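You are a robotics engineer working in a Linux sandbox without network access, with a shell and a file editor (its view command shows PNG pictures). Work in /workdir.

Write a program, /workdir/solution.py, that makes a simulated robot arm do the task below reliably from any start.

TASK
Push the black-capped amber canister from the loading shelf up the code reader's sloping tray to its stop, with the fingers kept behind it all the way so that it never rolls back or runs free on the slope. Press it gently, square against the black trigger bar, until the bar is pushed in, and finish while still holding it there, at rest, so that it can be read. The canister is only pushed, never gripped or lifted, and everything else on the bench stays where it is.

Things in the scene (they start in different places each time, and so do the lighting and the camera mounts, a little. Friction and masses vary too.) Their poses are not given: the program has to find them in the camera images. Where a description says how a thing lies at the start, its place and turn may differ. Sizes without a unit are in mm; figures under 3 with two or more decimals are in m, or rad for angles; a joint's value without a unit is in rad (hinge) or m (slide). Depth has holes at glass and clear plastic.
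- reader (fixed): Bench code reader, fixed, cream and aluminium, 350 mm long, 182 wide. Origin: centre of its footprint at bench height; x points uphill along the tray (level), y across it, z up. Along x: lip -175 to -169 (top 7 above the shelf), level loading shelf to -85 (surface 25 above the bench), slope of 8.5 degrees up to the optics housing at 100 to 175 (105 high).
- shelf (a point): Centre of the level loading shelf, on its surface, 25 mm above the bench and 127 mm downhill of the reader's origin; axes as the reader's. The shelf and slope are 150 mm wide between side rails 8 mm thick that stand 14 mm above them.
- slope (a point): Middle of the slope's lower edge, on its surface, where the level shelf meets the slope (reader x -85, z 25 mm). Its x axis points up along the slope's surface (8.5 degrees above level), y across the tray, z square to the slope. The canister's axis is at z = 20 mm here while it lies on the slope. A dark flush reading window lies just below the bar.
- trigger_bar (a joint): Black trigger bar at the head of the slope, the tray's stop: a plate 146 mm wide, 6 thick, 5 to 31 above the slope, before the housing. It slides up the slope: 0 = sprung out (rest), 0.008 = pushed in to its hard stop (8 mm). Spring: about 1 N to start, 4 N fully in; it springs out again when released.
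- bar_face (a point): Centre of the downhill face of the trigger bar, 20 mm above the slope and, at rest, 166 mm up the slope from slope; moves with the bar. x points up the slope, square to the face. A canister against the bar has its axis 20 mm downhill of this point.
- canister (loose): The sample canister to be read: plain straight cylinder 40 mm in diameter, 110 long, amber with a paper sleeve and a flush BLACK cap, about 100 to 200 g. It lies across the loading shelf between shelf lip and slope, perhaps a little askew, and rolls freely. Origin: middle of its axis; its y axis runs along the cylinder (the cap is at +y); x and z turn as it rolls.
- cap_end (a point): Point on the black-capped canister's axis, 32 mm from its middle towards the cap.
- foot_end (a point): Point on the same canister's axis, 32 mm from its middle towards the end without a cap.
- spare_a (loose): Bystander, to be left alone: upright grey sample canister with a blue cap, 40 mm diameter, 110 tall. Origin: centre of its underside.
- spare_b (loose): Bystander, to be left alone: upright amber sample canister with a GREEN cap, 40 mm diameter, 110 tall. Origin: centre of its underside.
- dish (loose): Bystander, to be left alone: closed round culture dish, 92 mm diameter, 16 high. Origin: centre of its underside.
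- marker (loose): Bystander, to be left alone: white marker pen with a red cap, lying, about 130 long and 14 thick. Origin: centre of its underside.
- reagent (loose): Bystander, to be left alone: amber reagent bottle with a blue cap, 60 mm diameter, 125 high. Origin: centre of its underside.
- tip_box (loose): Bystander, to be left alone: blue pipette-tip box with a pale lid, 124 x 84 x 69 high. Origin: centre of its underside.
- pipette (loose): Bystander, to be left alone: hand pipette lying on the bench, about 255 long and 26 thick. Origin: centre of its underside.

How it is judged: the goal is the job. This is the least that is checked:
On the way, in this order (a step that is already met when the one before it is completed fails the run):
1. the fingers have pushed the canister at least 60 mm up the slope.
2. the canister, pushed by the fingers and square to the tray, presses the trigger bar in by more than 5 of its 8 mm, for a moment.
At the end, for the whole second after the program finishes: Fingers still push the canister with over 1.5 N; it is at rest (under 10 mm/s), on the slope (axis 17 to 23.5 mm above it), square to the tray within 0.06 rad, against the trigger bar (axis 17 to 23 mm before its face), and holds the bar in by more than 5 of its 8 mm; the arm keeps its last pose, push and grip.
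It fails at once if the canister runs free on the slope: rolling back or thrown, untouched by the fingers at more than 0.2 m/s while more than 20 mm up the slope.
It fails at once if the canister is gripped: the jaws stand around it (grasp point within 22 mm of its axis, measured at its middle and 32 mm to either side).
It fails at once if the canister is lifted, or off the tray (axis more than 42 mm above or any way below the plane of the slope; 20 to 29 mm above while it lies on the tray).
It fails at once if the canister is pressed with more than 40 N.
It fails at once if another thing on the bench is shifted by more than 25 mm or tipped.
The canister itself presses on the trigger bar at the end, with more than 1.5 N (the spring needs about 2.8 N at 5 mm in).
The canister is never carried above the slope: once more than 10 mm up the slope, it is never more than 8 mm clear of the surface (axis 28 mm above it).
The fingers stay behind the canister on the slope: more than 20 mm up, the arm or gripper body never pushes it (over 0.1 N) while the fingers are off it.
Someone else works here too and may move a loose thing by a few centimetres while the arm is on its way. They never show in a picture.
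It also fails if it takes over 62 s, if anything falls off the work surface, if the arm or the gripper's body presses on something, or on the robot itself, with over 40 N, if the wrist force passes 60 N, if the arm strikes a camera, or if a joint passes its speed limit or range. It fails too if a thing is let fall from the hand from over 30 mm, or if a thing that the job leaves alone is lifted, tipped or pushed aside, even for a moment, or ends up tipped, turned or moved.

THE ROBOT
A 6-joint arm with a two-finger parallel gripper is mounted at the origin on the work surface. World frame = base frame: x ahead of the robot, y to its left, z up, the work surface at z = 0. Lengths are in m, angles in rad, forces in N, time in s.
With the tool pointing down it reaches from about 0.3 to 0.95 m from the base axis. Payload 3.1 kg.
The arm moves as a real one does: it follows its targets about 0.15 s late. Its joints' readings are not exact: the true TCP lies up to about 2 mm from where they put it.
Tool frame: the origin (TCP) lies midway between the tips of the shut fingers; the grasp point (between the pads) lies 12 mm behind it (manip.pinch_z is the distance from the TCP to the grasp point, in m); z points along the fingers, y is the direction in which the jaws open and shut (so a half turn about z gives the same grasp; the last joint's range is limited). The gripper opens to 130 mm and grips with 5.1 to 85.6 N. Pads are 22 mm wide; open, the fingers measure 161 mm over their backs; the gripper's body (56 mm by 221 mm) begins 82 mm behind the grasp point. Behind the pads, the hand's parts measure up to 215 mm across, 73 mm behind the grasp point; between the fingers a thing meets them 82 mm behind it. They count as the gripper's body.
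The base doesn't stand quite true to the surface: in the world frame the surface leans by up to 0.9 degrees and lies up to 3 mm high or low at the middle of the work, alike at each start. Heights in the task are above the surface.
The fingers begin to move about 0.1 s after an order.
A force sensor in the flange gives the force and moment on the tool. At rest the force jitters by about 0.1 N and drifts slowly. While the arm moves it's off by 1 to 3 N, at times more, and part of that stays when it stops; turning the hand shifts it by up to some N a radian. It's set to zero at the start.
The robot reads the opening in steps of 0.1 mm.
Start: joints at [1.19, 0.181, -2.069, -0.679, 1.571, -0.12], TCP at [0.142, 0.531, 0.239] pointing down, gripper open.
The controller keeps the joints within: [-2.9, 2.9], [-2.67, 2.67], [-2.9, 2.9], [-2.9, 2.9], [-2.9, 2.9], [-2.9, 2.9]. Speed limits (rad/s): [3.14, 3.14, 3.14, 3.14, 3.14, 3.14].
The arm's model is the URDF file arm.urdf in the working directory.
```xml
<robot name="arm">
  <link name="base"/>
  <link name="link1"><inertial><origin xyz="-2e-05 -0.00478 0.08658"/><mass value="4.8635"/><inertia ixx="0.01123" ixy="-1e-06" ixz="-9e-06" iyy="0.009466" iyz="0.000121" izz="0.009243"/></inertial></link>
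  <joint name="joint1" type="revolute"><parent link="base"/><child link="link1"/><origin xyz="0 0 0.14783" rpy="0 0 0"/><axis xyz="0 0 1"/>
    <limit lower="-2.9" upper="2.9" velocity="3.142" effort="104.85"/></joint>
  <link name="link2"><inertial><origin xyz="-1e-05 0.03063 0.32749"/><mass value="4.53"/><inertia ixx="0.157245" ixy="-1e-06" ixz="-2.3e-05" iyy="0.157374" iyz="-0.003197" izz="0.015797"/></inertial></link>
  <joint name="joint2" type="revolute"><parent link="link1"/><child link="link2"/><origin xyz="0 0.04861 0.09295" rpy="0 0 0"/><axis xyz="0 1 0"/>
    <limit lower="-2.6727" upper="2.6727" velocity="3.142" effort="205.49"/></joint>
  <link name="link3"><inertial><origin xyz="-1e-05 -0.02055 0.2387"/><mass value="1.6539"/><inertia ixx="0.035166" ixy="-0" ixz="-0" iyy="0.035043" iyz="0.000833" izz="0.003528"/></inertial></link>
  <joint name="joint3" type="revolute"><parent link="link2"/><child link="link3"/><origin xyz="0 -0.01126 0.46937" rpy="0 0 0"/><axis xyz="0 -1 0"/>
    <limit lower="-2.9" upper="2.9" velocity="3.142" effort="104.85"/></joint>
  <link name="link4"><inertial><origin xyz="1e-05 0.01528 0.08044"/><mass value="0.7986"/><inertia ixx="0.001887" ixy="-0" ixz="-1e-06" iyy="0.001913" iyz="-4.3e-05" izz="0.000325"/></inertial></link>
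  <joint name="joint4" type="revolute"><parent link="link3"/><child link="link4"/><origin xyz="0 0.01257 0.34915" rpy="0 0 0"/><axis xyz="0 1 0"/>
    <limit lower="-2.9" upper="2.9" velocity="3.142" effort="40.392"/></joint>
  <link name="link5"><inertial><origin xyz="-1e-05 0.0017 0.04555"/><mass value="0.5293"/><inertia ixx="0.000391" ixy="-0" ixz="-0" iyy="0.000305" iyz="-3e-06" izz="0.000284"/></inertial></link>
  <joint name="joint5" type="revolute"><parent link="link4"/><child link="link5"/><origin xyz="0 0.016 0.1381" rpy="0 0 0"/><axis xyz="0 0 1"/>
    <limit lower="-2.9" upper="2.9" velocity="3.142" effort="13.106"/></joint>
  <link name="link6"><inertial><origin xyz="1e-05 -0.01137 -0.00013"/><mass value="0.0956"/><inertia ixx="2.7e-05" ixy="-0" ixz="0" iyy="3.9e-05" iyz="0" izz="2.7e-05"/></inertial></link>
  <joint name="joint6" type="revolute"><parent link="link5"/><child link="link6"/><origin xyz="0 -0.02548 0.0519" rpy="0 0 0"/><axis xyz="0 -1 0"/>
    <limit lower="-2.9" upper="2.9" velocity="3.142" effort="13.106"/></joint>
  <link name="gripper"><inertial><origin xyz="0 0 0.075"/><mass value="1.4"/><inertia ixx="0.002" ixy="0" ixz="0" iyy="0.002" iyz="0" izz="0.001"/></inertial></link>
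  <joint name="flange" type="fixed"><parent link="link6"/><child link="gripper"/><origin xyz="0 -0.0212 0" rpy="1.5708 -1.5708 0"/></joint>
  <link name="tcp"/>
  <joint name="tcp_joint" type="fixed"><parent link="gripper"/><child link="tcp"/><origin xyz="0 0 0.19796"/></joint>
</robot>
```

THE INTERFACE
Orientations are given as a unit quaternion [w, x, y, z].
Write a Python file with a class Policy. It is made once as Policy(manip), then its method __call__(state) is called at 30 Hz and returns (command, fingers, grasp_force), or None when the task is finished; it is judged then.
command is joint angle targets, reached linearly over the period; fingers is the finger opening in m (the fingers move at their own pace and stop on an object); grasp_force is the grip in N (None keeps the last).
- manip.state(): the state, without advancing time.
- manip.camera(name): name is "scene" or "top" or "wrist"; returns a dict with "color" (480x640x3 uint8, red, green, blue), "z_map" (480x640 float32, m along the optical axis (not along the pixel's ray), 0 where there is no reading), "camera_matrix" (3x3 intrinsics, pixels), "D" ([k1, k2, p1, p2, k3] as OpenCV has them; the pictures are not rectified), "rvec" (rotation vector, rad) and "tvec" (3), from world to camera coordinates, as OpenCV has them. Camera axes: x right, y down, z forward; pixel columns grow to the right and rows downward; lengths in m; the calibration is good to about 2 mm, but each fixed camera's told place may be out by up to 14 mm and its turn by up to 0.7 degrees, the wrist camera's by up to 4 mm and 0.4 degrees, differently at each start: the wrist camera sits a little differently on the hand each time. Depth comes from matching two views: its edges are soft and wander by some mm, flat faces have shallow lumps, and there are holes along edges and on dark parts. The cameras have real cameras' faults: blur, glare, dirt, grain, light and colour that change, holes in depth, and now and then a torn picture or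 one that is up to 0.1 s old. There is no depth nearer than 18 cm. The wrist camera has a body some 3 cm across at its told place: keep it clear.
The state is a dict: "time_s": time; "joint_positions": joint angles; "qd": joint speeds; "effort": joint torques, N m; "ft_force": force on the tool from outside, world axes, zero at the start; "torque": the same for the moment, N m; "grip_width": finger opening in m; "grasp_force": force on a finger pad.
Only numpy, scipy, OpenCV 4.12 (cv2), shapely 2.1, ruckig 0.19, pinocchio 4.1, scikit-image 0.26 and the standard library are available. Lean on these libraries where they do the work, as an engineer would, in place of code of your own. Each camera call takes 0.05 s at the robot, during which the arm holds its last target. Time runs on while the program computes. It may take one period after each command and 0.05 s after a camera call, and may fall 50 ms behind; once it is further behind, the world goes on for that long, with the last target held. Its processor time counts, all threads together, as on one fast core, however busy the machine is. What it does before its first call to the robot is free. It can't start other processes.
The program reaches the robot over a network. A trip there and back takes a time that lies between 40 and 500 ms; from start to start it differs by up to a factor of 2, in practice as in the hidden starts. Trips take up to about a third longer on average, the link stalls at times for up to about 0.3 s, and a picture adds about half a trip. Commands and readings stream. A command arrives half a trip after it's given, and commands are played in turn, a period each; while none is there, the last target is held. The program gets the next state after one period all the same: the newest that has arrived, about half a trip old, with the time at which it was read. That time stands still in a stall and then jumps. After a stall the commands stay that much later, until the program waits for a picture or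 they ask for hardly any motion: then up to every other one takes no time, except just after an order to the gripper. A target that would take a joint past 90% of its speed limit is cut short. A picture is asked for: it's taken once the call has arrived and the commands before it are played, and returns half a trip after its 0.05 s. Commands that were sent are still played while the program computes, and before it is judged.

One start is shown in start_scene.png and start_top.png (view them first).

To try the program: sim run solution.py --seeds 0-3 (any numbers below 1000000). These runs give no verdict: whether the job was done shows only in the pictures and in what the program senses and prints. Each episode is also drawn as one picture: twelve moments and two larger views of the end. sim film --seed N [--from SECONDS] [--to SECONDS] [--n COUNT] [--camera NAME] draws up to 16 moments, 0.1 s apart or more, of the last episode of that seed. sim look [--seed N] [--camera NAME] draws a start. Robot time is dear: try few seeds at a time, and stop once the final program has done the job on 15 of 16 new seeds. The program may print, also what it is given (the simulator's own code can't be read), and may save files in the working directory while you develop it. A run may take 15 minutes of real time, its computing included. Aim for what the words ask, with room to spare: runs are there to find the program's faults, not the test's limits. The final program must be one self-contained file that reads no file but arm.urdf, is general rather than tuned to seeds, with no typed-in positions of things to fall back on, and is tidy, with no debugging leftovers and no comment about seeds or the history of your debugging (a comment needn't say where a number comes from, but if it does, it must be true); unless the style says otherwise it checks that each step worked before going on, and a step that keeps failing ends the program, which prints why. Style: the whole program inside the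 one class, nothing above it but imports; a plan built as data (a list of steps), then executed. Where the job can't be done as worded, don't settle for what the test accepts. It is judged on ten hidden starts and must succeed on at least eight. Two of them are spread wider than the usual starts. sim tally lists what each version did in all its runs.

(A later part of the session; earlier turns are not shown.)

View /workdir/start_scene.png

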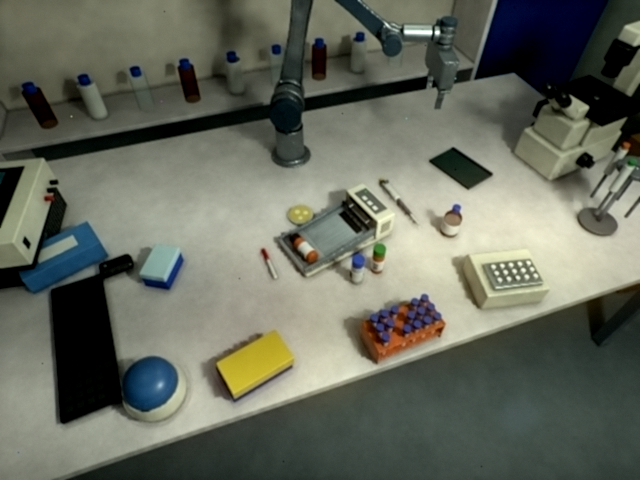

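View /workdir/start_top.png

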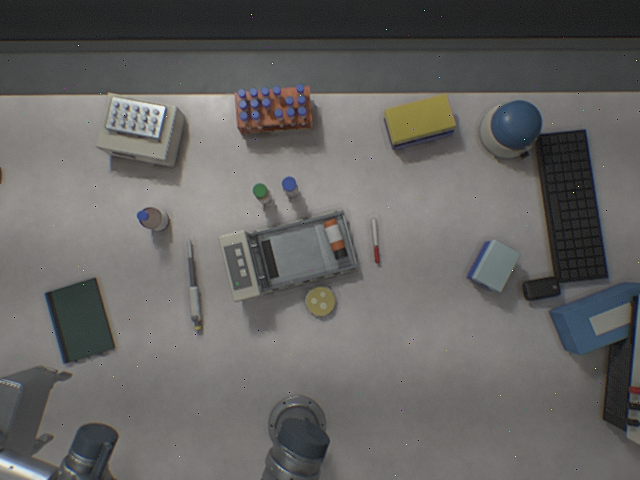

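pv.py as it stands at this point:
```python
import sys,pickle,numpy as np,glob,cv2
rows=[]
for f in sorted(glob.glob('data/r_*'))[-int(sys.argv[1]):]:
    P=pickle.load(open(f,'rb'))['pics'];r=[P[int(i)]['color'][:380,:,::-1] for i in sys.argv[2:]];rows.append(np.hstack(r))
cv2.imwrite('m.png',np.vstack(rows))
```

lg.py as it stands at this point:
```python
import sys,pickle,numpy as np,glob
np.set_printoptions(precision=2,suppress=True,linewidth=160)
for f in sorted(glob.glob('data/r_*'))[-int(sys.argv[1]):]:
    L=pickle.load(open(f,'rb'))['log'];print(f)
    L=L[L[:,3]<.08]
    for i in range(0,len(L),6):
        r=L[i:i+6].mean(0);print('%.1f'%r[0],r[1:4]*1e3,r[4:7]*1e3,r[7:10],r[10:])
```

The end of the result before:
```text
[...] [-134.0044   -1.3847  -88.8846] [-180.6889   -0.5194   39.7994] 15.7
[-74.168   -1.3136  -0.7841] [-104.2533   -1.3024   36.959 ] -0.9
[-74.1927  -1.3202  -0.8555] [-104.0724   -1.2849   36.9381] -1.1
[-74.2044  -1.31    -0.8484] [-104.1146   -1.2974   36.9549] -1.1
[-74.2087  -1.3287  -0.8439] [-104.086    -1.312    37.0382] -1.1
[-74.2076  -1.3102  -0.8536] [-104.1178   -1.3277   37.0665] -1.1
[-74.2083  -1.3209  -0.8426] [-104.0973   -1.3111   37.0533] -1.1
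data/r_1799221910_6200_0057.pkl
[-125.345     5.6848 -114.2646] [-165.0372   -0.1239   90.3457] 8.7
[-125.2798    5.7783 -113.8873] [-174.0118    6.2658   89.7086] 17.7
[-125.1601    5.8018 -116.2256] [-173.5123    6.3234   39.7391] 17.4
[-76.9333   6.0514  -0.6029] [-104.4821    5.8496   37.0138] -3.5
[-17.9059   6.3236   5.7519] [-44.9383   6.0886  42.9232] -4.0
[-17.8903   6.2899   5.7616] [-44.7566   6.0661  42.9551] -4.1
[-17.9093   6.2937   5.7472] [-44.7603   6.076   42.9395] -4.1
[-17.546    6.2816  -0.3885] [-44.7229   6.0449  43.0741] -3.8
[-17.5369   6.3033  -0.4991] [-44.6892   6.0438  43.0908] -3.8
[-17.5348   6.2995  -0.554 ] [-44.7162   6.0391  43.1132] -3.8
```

```bash
cd /workdir; sh mkdev.sh; sim run dev.py --seeds 3-4; sed -i 's/L=L\[L\[:,3\]<.08\]/L=L[(L[:,3]<.08)\&(L[:,1]>.005)]/' lg.py; python lg.py 2; python pv.py 2 -3 -2 -1
```

View /workdir/m.png

```text
seed 3: ran (39.08 s, 0.38 s of it while the program computed)
  peaks (forces smoothed over 0.04 s; joint_speed as a share of its limit): {'wrist_N': 8.59, 'joint_speed': 0.3}
  printed:
    depth 6.9 [-133.2   -0.9  -80.8]
    depth 8.4 [-133.2   -0.5  -81. ]
    colour 11.2 [-134.    -1.4  -88.9] tip [-180.7   -0.5   39.8] gap 15.7
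    colour 16.5 [-74.2  -1.4  -0.8] tip [-104.3   -1.4   37. ] gap -0.9
    colour 19.7 [-15.   -1.3  -0.7] tip [-45.   -1.4  43. ] gap -1.0
    colour 22.9 [46.9 -1.7 -8.1] tip [14.4 -1.3 51.8] gap 1.4
    colour 37.4 [61.  -1.5 -4. ] tip [34.6 -1.2 55. ] gap -4.6
    Done: the canister is held against the bar.
    data/r_1799221978_5856_0123.pkl yaw [-5.00e-03 -1.00e-03  1.64e+00]
seed 4: ran (37.72 s, 0.41 s of it while the program computed)
  peaks (forces smoothed over 0.04 s; joint_speed as a share of its limit): {'wrist_N': 8.61, 'joint_speed': 0.26}
  printed:
    depth 7.0 [-124.3   -0.9  -74.9]
    depth 8.2 [-124.3   -0.7  -74.5]
    colour 10.9 [-125.7   -1.2  -93.2] tip [-171.7   -0.7   39.8] gap 15.0
    colour 15.8 [-74.3  -1.9  -8. ] tip [-104.1   -1.2   37. ] gap -1.2
    colour 19.0 [-15.4  -2.1  -1.4] tip [-44.9  -1.8  42.9] gap -1.5
    colour 22.1 [ 44.8  -2.3 -21.1] tip [14.1 -2.1 51.8] gap -0.3
    colour 36.0 [61.4 -2.6  3.4] tip [34.  -2.1 54.8] gap -3.7
    Done: the canister is held against the bar.
    data/r_1799221978_5831_0276.pkl yaw [-0.006 -0.004  1.292]
seed 3 drawn, picture: /workdir/pics/film_8_3.png
seed 4 drawn, picture: /workdir/pics/film_8_4.png
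2 run
data/r_1799221978_5831_0276.pkl
21.3 [ 7.93 -2.1  50.89] [-2.27 -2.05 49.35] [-1.65 -0.25  0.56] [-0.07  0.25 -0.  ]
21.5 [12.5  -2.12 51.57] [ 3.69 -2.09 50.25] [-1.4   0.16  0.97] [ 0.    0.26 -0.  ]
21.7 [14.37 -2.12 51.85] [ 9.19 -2.1  51.07] [-0.89  0.09  1.02] [ 0.    0.23 -0.01]
22.0 [14.56 -2.12 51.88] [13.04 -2.1  51.64] [-1.09 -0.19  0.78] [-0.04  0.21 -0.01]
22.4 [14.56 -2.12 51.88] [14.48 -2.08 51.81] [-0.49 -0.34  0.46] [-0.02  0.15 -0.03]
22.6 [14.63 -2.12 51.89] [14.59 -2.08 51.82] [-0.67 -0.1   0.44] [-0.01  0.14 -0.02]
22.8 [14.99 -2.12 51.94] [14.56 -2.09 51.82] [-0.5  -0.14  0.4 ] [-0.01  0.13 -0.01]
23.0 [15.39 -2.12 52.  ] [14.73 -2.11 51.89] [-0.64 -0.14  0.4 ] [-0.01  0.15 -0.02]
23.2 [15.79 -2.12 52.06] [15.09 -2.16 52.04] [-0.66 -0.14  0.62] [-0.01  0.16 -0.02]
23.4 [16.19 -2.12 52.12] [15.48 -2.18 52.09] [-1.05 -0.13  0.61] [-0.03  0.17 -0.01]
23.6 [16.59 -2.12 52.18] [15.87 -2.15 52.11] [-1.05 -0.04  0.68] [-0.02  0.19 -0.02]
23.8 [16.99 -2.12 52.24] [16.26 -2.15 52.13] [-1.1  -0.14  0.47] [-0.04  0.19 -0.02]
24.0 [17.39 -2.12 52.3 ] [16.69 -2.11 52.15] [-0.73  0.07  0.78] [-0.01  0.15 -0.02]
24.2 [17.79 -2.12 52.36] [17.07 -2.1  52.23] [-1.19 -0.2   0.61] [-0.03  0.19 -0.02]
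24.4 [18.19 -2.12 52.42] [17.51 -2.13 52.37] [-0.83 -0.06  0.41] [-0.02  0.17 -0.03]
24.6 [18.59 -2.12 52.48] [17.89 -2.14 52.41] [-0.95 -0.05  0.48] [-0.03  0.19 -0.01]
24.8 [18.99 -2.12 52.54] [18.29 -2.13 52.43] [-0.94 -0.26  0.44] [-0.03  0.18 -0.02]
25.0 [19.39 -2.12 52.6 ] [18.69 -2.13 52.47] [-0.68 -0.15  0.31] [-0.03  0.14 -0.03]
25.2 [19.79 -2.12 52.66] [19.09 -2.11 52.54] [-0.88  0.13  0.29] [-0.02  0.17 -0.01]
25.4 [20.19 -2.12 52.72] [19.52 -2.13 52.66] [-0.84  0.03  0.46] [-0.    0.18 -0.02]
25.6 [20.59 -2.12 52.78] [19.9  -2.13 52.69] [-0.71  0.06  0.43] [-0.    0.17 -0.02]
25.8 [20.99 -2.12 52.84] [20.3  -2.13 52.74] [-1.04 -0.36  0.51] [-0.04  0.19 -0.  ]
26.0 [21.39 -2.12 52.9 ] [20.69 -2.12 52.76] [-0.84 -0.1   0.55] [-0.03  0.19 -0.02]
26.2 [21.79 -2.12 52.96] [21.1  -2.12 52.81] [-0.56 -0.28  0.4 ] [-0.04  0.15 -0.02]
26.4 [22.19 -2.12 53.02] [21.51 -2.13 52.97] [-0.83 -0.01  0.25] [-0.02  0.17 -0.02]
26.6 [22.59 -2.12 53.08] [21.92 -2.13 53.01] [-0.63 -0.01  0.44] [-0.01  0.13 -0.03]
26.8 [22.99 -2.12 53.14] [22.3  -2.13 53.05] [-0.86  0.21  0.49] [-0.01  0.18 -0.01]
27.0 [23.39 -2.12 53.2 ] [22.7  -2.13 53.07] [-0.83  0.12  0.57] [-0.01  0.17 -0.02]
27.2 [23.79 -2.12 53.26] [23.1 -2.1 53.1] [-0.87 -0.04  0.64] [-0.03  0.19 -0.02]
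27.4 [24.19 -2.12 53.32] [23.51 -2.11 53.22] [-0.94 -0.15  0.61] [-0.04  0.17 -0.02]
27.6 [24.59 -2.12 53.38] [23.92 -2.13 53.33] [-0.71 -0.11  0.73] [-0.01  0.18 -0.02]
27.8 [24.99 -2.12 53.44] [24.3  -2.13 53.35] [-0.86 -0.17  0.67] [-0.02  0.16 -0.02]
28.0 [25.39 -2.12 53.5 ] [24.7  -2.13 53.39] [-1.01 -0.02  0.57] [-0.02  0.21 -0.01]
28.2 [25.79 -2.12 53.56] [25.1  -2.11 53.42] [-0.87 -0.08  0.49] [-0.03  0.16 -0.03]
28.4 [26.19 -2.12 53.62] [25.32 -2.12 53.45] [-1.79 -0.15  0.61] [-0.01  0.35 -0.04]
28.6 [26.59 -2.12 53.68] [25.58 -2.12 53.54] [-2.53 -0.18  0.32] [-0.02  0.44 -0.07]
28.8 [26.99 -2.12 53.74] [26.05 -2.12 53.61] [-2.47 -0.27  0.24] [-0.02  0.48 -0.08]
29.0 [27.39 -2.12 53.8 ] [26.52 -2.15 53.69] [-2.62 -0.06  0.3 ] [-0.02  0.5  -0.09]
29.2 [27.79 -2.12 53.86] [26.93 -2.14 53.74] [-2.78  0.    0.16] [-0.01  0.53 -0.08]
29.4 [28.19 -2.12 53.92] [27.33 -2.14 53.81] [-2.85 -0.02  0.11] [-0.01  0.56 -0.1 ]
29.6 [28.59 -2.12 53.98] [27.72 -2.14 53.86] [-3.03  0.18 -0.09] [ 0.    0.6  -0.11]
29.8 [28.99 -2.12 54.04] [28.15 -2.14 53.92] [-3.33 -0.06  0.08] [ 0.01  0.62 -0.1 ]
30.0 [29.39 -2.12 54.1 ] [28.59 -2.13 53.98] [-3.48 -0.01  0.04] [ 0.01  0.66 -0.11]
30.2 [29.79 -2.12 54.16] [29.   -2.14 54.05] [-3.3   0.04  0.04] [ 0.01  0.68 -0.12]
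30.4 [30.19 -2.12 54.22] [29.4  -2.13 54.1 ] [-3.36 -0.03 -0.22] [-0.    0.7  -0.12]
30.6 [30.59 -2.12 54.28] [29.82 -2.13 54.17] [-3.55  0.07 -0.19] [ 0.    0.72 -0.12]
30.8 [30.99 -2.12 54.34] [30.22 -2.12 54.22] [-3.52  0.1   0.01] [ 0.    0.76 -0.13]
31.0 [31.39 -2.12 54.4 ] [30.63 -2.13 54.29] [-3.85  0.05 -0.3 ] [ 0.    0.79 -0.14]
31.2 [31.79 -2.12 54.46] [31.03 -2.12 54.34] [-4.16 -0.01 -0.16] [ 0.01  0.82 -0.14]
31.4 [32.19 -2.12 54.51] [31.41 -2.13 54.4 ] [-4.3   0.12 -0.04] [-0.    0.85 -0.15]
31.6 [32.59 -2.12 54.57] [31.82 -2.14 54.47] [-4.6   0.16 -0.06] [ 0.    0.89 -0.15]
31.8 [32.99 -2.12 54.63] [32.21 -2.14 54.52] [-4.73 -0.04 -0.07] [ 0.    0.9  -0.16]
32.0 [33.39 -2.12 54.69] [32.62 -2.14 54.59] [-4.8   0.08 -0.09] [-0.01  0.94 -0.17]
32.2 [33.79 -2.12 54.75] [33.01 -2.14 54.63] [-5.16  0.06 -0.17] [-0.    0.97 -0.17]
32.4 [34.19 -2.12 54.81] [33.43 -2.13 54.7 ] [-5.08  0.09 -0.33] [-0.    0.99 -0.17]
32.6 [34.59 -2.12 54.87] [33.7  -2.14 54.75] [-5.74  0.03 -0.26] [-0.01  1.13 -0.2 ]
32.8 [34.99 -2.12 54.93] [33.81 -2.15 54.76] [-6.78  0.22 -0.06] [ 0.01  1.33 -0.22]
33.0 [35.33 -2.12 54.98] [33.9  -2.14 54.76] [-7.7   0.28  0.06] [ 0.02  1.5  -0.26]
33.2 [35.36 -2.12 54.99] [33.99 -2.15 54.77] [-8.38  0.35 -0.02] [ 0.04  1.69 -0.27]
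33.4 [35.36 -2.12 54.99] [34.02 -2.14 54.76] [-8.82  0.41  0.1 ] [ 0.05  1.75 -0.27]
33.6 [35.36 -2.12 54.99] [34.03 -2.14 54.77] [-8.8   0.31 -0.  ] [ 0.06  1.76 -0.26]
33.8 [35.36 -2.12 54.99] [34.03 -2.15 54.77] [-8.87  0.45 -0.1 ] [ 0.06  1.76 -0.26]
33.9 [35.36 -2.12 54.99] [34.03 -2.15 54.76] [-8.74  0.4  -0.07] [ 0.06  1.76 -0.27]
34.2 [35.36 -2.12 54.99] [34.02 -2.14 54.76] [-8.79  0.43  0.19] [ 0.05  1.75 -0.26]
34.4 [35.36 -2.12 54.99] [34.01 -2.15 54.76] [-8.93  0.38 -0.05] [ 0.05  1.74 -0.28]
34.6 [35.36 -2.12 54.99] [34.02 -2.14 54.77] [-8.76  0.5   0.14] [ 0.05  1.76 -0.27]
34.8 [35.36 -2.12 54.99] [34.02 -2.15 54.77] [-8.75  0.52 -0.06] [ 0.05  1.75 -0.27]
35.0 [35.36 -2.12 54.99] [34.02 -2.14 54.77] [-8.8   0.43  0.06] [ 0.05  1.75 -0.26]
35.2 [35.36 -2.12 54.99] [34.02 -2.14 54.77] [-8.77  0.39 -0.03] [ 0.05  1.76 -0.27]
35.4 [35.36 -2.12 54.99] [34.02 -2.15 54.77] [-8.74  0.52  0.03] [ 0.05  1.75 -0.27]
35.6 [35.36 -2.12 54.99] [34.02 -2.15 54.76] [-8.77  0.45  0.1 ] [ 0.06  1.76 -0.27]
35.8 [35.36 -2.12 54.99] [34.02 -2.14 54.76] [-8.83  0.32  0.1 ] [ 0.05  1.75 -0.26]
36.0 [35.36 -2.12 54.99] [34.02 -2.15 54.77] [-8.86  0.42  0.08] [ 0.06  1.75 -0.27]
data/r_1799221978_5856_0123.pkl
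22.1 [ 7.93 -1.33 50.89] [-3.   -1.34 49.25] [-1.75  0.11  0.22] [-0.01  0.3  -0.01]
22.3 [12.5  -1.33 51.57] [ 2.81 -1.34 50.12] [-1.49  0.46  0.8 ] [-0.01  0.3   0.  ]
22.5 [14.37 -1.32 51.85] [ 8.56 -1.35 50.98] [-1.21  0.54  0.86] [-0.02  0.27 -0.  ]
22.7 [14.56 -1.32 51.88] [12.71 -1.33 51.59] [-1.6   0.26  0.74] [-0.03  0.25 -0.02]
23.0 [14.56 -1.32 51.88] [14.33 -1.3  51.79] [-0.95 -0.04  0.3 ] [-0.02  0.21 -0.02]
23.4 [14.56 -1.32 51.88] [14.58 -1.28 51.82] [-0.89 -0.06  0.12] [-0.02  0.17 -0.02]
23.6 [14.79 -1.32 51.91] [14.56 -1.28 51.82] [-0.82  0.    0.09] [-0.02  0.15 -0.02]
23.8 [15.19 -1.32 51.97] [14.58 -1.28 51.83] [-0.86  0.09  0.19] [-0.03  0.19 -0.03]
24.0 [15.59 -1.32 52.03] [14.86 -1.33 51.98] [-0.66  0.04  0.37] [-0.    0.18 -0.02]
24.2 [15.99 -1.32 52.09] [15.21 -1.34 52.04] [-0.97  0.27  0.19] [-0.02  0.2  -0.02]
24.4 [16.39 -1.32 52.15] [15.59 -1.31 52.06] [-1.04  0.19  0.47] [-0.02  0.23 -0.  ]
24.6 [16.79 -1.32 52.21] [16.   -1.3  52.09] [-1.1   0.18  0.39] [-0.02  0.22 -0.02]
24.8 [17.19 -1.32 52.27] [16.42 -1.3  52.15] [-1.06  0.2   0.42] [-0.02  0.21 -0.02]
25.0 [17.59 -1.32 52.33] [16.81 -1.3  52.2 ] [-1.32  0.12  0.27] [-0.02  0.23 -0.02]
25.2 [17.99 -1.32 52.39] [17.22 -1.3  52.28] [-0.74  0.24  0.29] [-0.02  0.2  -0.03]
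25.4 [18.39 -1.32 52.45] [17.62 -1.3  52.32] [-0.9   0.23  0.41] [-0.03  0.21 -0.03]
25.6 [18.79 -1.32 52.51] [18.03 -1.29 52.38] [-1.07  0.22  0.24] [-0.03  0.21 -0.02]
25.8 [19.19 -1.32 52.57] [18.41 -1.29 52.45] [-1.21  0.24  0.31] [-0.03  0.22 -0.03]
26.0 [19.59 -1.32 52.63] [18.82 -1.29 52.5 ] [-1.11  0.35  0.1 ] [-0.02  0.19 -0.02]
26.2 [19.99 -1.32 52.69] [19.21 -1.29 52.57] [-0.99  0.14  0.18] [-0.03  0.23 -0.01]
26.4 [20.39 -1.32 52.75] [19.62 -1.28 52.62] [-1.13  0.12  0.23] [-0.03  0.22 -0.03]
26.6 [20.79 -1.32 52.81] [20.03 -1.28 52.68] [-1.12  0.22  0.13] [-0.03  0.23 -0.03]
26.8 [21.19 -1.32 52.87] [20.43 -1.27 52.73] [-1.21  0.32  0.22] [-0.02  0.21 -0.03]
27.0 [21.59 -1.32 52.93] [20.85 -1.27 52.8 ] [-1.05  0.22  0.34] [-0.02  0.21 -0.01]
27.2 [21.99 -1.32 52.99] [21.26 -1.26 52.84] [-1.33  0.26  0.19] [-0.02  0.24 -0.02]
27.4 [22.39 -1.32 53.05] [21.64 -1.26 52.9 ] [-1.56  0.32  0.23] [-0.03  0.25 -0.02]
27.6 [22.79 -1.32 53.11] [22.05 -1.25 52.96] [-1.46  0.4  -0.06] [-0.02  0.23 -0.01]
27.8 [23.19 -1.32 53.17] [22.45 -1.25 53.02] [-1.45  0.35 -0.01] [-0.03  0.2  -0.02]
28.0 [23.59 -1.32 53.23] [22.85 -1.25 53.08] [-1.76  0.39  0.13] [-0.03  0.24 -0.02]
28.2 [23.99 -1.32 53.29] [23.27 -1.22 53.13] [-1.61  0.38  0.17] [-0.03  0.23 -0.02]
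28.4 [24.39 -1.32 53.35] [23.66 -1.22 53.17] [-1.32  0.41  0.17] [-0.03  0.22 -0.02]
28.6 [24.79 -1.32 53.41] [24.05 -1.2  53.23] [-1.35  0.23  0.1 ] [-0.04  0.22 -0.03]
28.8 [25.19 -1.32 53.47] [24.48 -1.2  53.29] [-1.33  0.18  0.23] [-0.03  0.22 -0.04]
29.0 [25.59 -1.32 53.53] [24.87 -1.19 53.34] [-1.41  0.08  0.01] [-0.02  0.23 -0.02]
29.2 [25.99 -1.32 53.59] [25.27 -1.18 53.4 ] [-1.05  0.21  0.25] [-0.02  0.22 -0.02]
29.4 [26.39 -1.32 53.65] [25.67 -1.16 53.44] [-1.31  0.24  0.37] [-0.03  0.23 -0.03]
29.6 [26.79 -1.32 53.71] [25.98 -1.15 53.49] [-1.61  0.1   0.18] [-0.04  0.33 -0.05]
29.8 [27.19 -1.32 53.77] [26.2  -1.14 53.55] [-2.35  0.03  0.35] [-0.02  0.48 -0.06]
30.0 [27.59 -1.32 53.83] [26.65 -1.12 53.61] [-2.6  -0.17  0.31] [-0.06  0.51 -0.08]
30.2 [27.99 -1.32 53.89] [27.13 -1.13 53.68] [-2.86 -0.13  0.43] [-0.05  0.55 -0.08]
30.4 [28.39 -1.32 53.95] [27.53 -1.13 53.74] [-3.11 -0.13  0.33] [-0.06  0.58 -0.09]
30.6 [28.79 -1.32 54.01] [27.94 -1.2  53.82] [-3.2   0.26  0.14] [ 0.01  0.61 -0.08]
30.8 [29.19 -1.32 54.07] [28.35 -1.23 53.89] [-3.19  0.28  0.16] [ 0.02  0.63 -0.09]
31.0 [29.59 -1.32 54.13] [28.74 -1.23 53.95] [-3.2   0.46  0.26] [ 0.02  0.65 -0.09]
31.2 [29.99 -1.32 54.19] [29.15 -1.27 54.03] [-3.35  0.62  0.11] [ 0.08  0.67 -0.08]
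31.4 [30.39 -1.32 54.25] [29.57 -1.3  54.1 ] [-3.43  0.67 -0.17] [ 0.07  0.69 -0.09]
31.6 [30.79 -1.32 54.31] [29.96 -1.29 54.18] [-3.49  0.44 -0.18] [ 0.05  0.72 -0.1 ]
31.8 [31.19 -1.32 54.37] [30.36 -1.29 54.24] [-3.81  0.49 -0.07] [ 0.03  0.75 -0.1 ]
32.0 [31.59 -1.32 54.43] [30.76 -1.31 54.3 ] [-3.8   0.54 -0.15] [ 0.07  0.78 -0.1 ]
32.2 [31.99 -1.32 54.48] [31.17 -1.33 54.36] [-4.16  0.84 -0.25] [ 0.1  0.8 -0.1]
32.4 [32.39 -1.32 54.54] [31.57 -1.32 54.42] [-4.02  0.89 -0.17] [ 0.08  0.82 -0.11]
32.6 [32.79 -1.32 54.6 ] [31.98 -1.32 54.5 ] [-4.37  0.67 -0.3 ] [ 0.06  0.85 -0.12]
32.8 [33.19 -1.32 54.66] [32.36 -1.31 54.55] [-4.37  0.62 -0.22] [ 0.05  0.88 -0.13]
33.0 [33.59 -1.32 54.72] [32.75 -1.29 54.59] [-4.64  0.51 -0.15] [ 0.04  0.91 -0.13]
33.2 [33.99 -1.32 54.78] [33.15 -1.33 54.66] [-4.58  0.72 -0.13] [ 0.09  0.93 -0.13]
33.4 [34.39 -1.32 54.84] [33.56 -1.34 54.74] [-4.71  0.7  -0.34] [ 0.08  0.97 -0.13]
33.6 [34.79 -1.32 54.9 ] [33.98 -1.33 54.78] [-4.84  0.67 -0.36] [ 0.07  0.99 -0.14]
33.8 [35.19 -1.32 54.96] [34.31 -1.33 54.85] [-5.19  0.49 -0.54] [ 0.05  1.07 -0.16]
34.0 [35.59 -1.32 55.02] [34.44 -1.3  54.89] [-6.21  0.39 -0.8 ] [ 0.03  1.29 -0.16]
34.2 [35.99 -1.32 55.08] [34.53 -1.27 54.91] [-7.2   0.28 -0.89] [ 0.01  1.47 -0.18]
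34.4 [36.28 -1.32 55.13] [34.6  -1.26 54.94] [-7.85  0.45 -1.14] [ 0.05  1.69 -0.15]
34.6 [36.29 -1.32 55.13] [34.61 -1.24 54.96] [-8.36  1.   -0.94] [ 0.19  1.89 -0.14]
34.8 [36.29 -1.32 55.13] [34.62 -1.22 54.98] [-8.58  0.7  -1.12] [ 0.15  1.96 -0.15]
35.0 [36.29 -1.32 55.13] [34.63 -1.21 54.98] [-8.48  0.85 -1.03] [ 0.15  1.96 -0.15]
35.2 [36.29 -1.32 55.13] [34.62 -1.22 54.98] [-8.56  0.7  -1.08] [ 0.16  1.95 -0.14]
35.4 [36.29 -1.32 55.13] [34.62 -1.21 54.98] [-8.51  0.76 -1.04] [ 0.15  1.95 -0.14]
35.6 [36.29 -1.32 55.13] [34.63 -1.22 54.99] [-8.38  0.96 -1.02] [ 0.15  1.95 -0.15]
35.8 [36.29 -1.32 55.13] [34.63 -1.21 54.97] [-8.49  0.76 -1.07] [ 0.16  1.95 -0.15]
36.0 [36.29 -1.32 55.13] [34.63 -1.22 54.98] [-8.58  0.78 -0.94] [ 0.15  1.95 -0.15]
36.2 [36.29 -1.32 55.13] [34.62 -1.21 54.98] [-8.63  0.63 -1.05] [ 0.15  1.95 -0.15]
36.4 [36.29 -1.32 55.13] [34.63 -1.22 54.98] [-8.52  0.83 -1.09] [ 0.15  1.96 -0.14]
36.6 [36.29 -1.32 55.13] [34.62 -1.21 54.98] [-8.51  0.83 -0.96] [ 0.15  1.95 -0.14]
36.8 [36.29 -1.32 55.13] [34.63 -1.22 54.98] [-8.46  0.77 -0.99] [ 0.15  1.95 -0.15]
37.0 [36.29 -1.32 55.13] [34.63 -1.22 54.98] [-8.53  0.6  -0.88] [ 0.15  1.95 -0.15]
37.2 [36.29 -1.32 55.13] [34.62 -1.22 54.98] [-8.54  0.76 -1.  ] [ 0.15  1.95 -0.14]
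37.3 [36.29 -1.32 55.13] [34.62 -1.24 54.98] [-8.53  0.77 -0.95] [ 0.15  1.95 -0.16]
```

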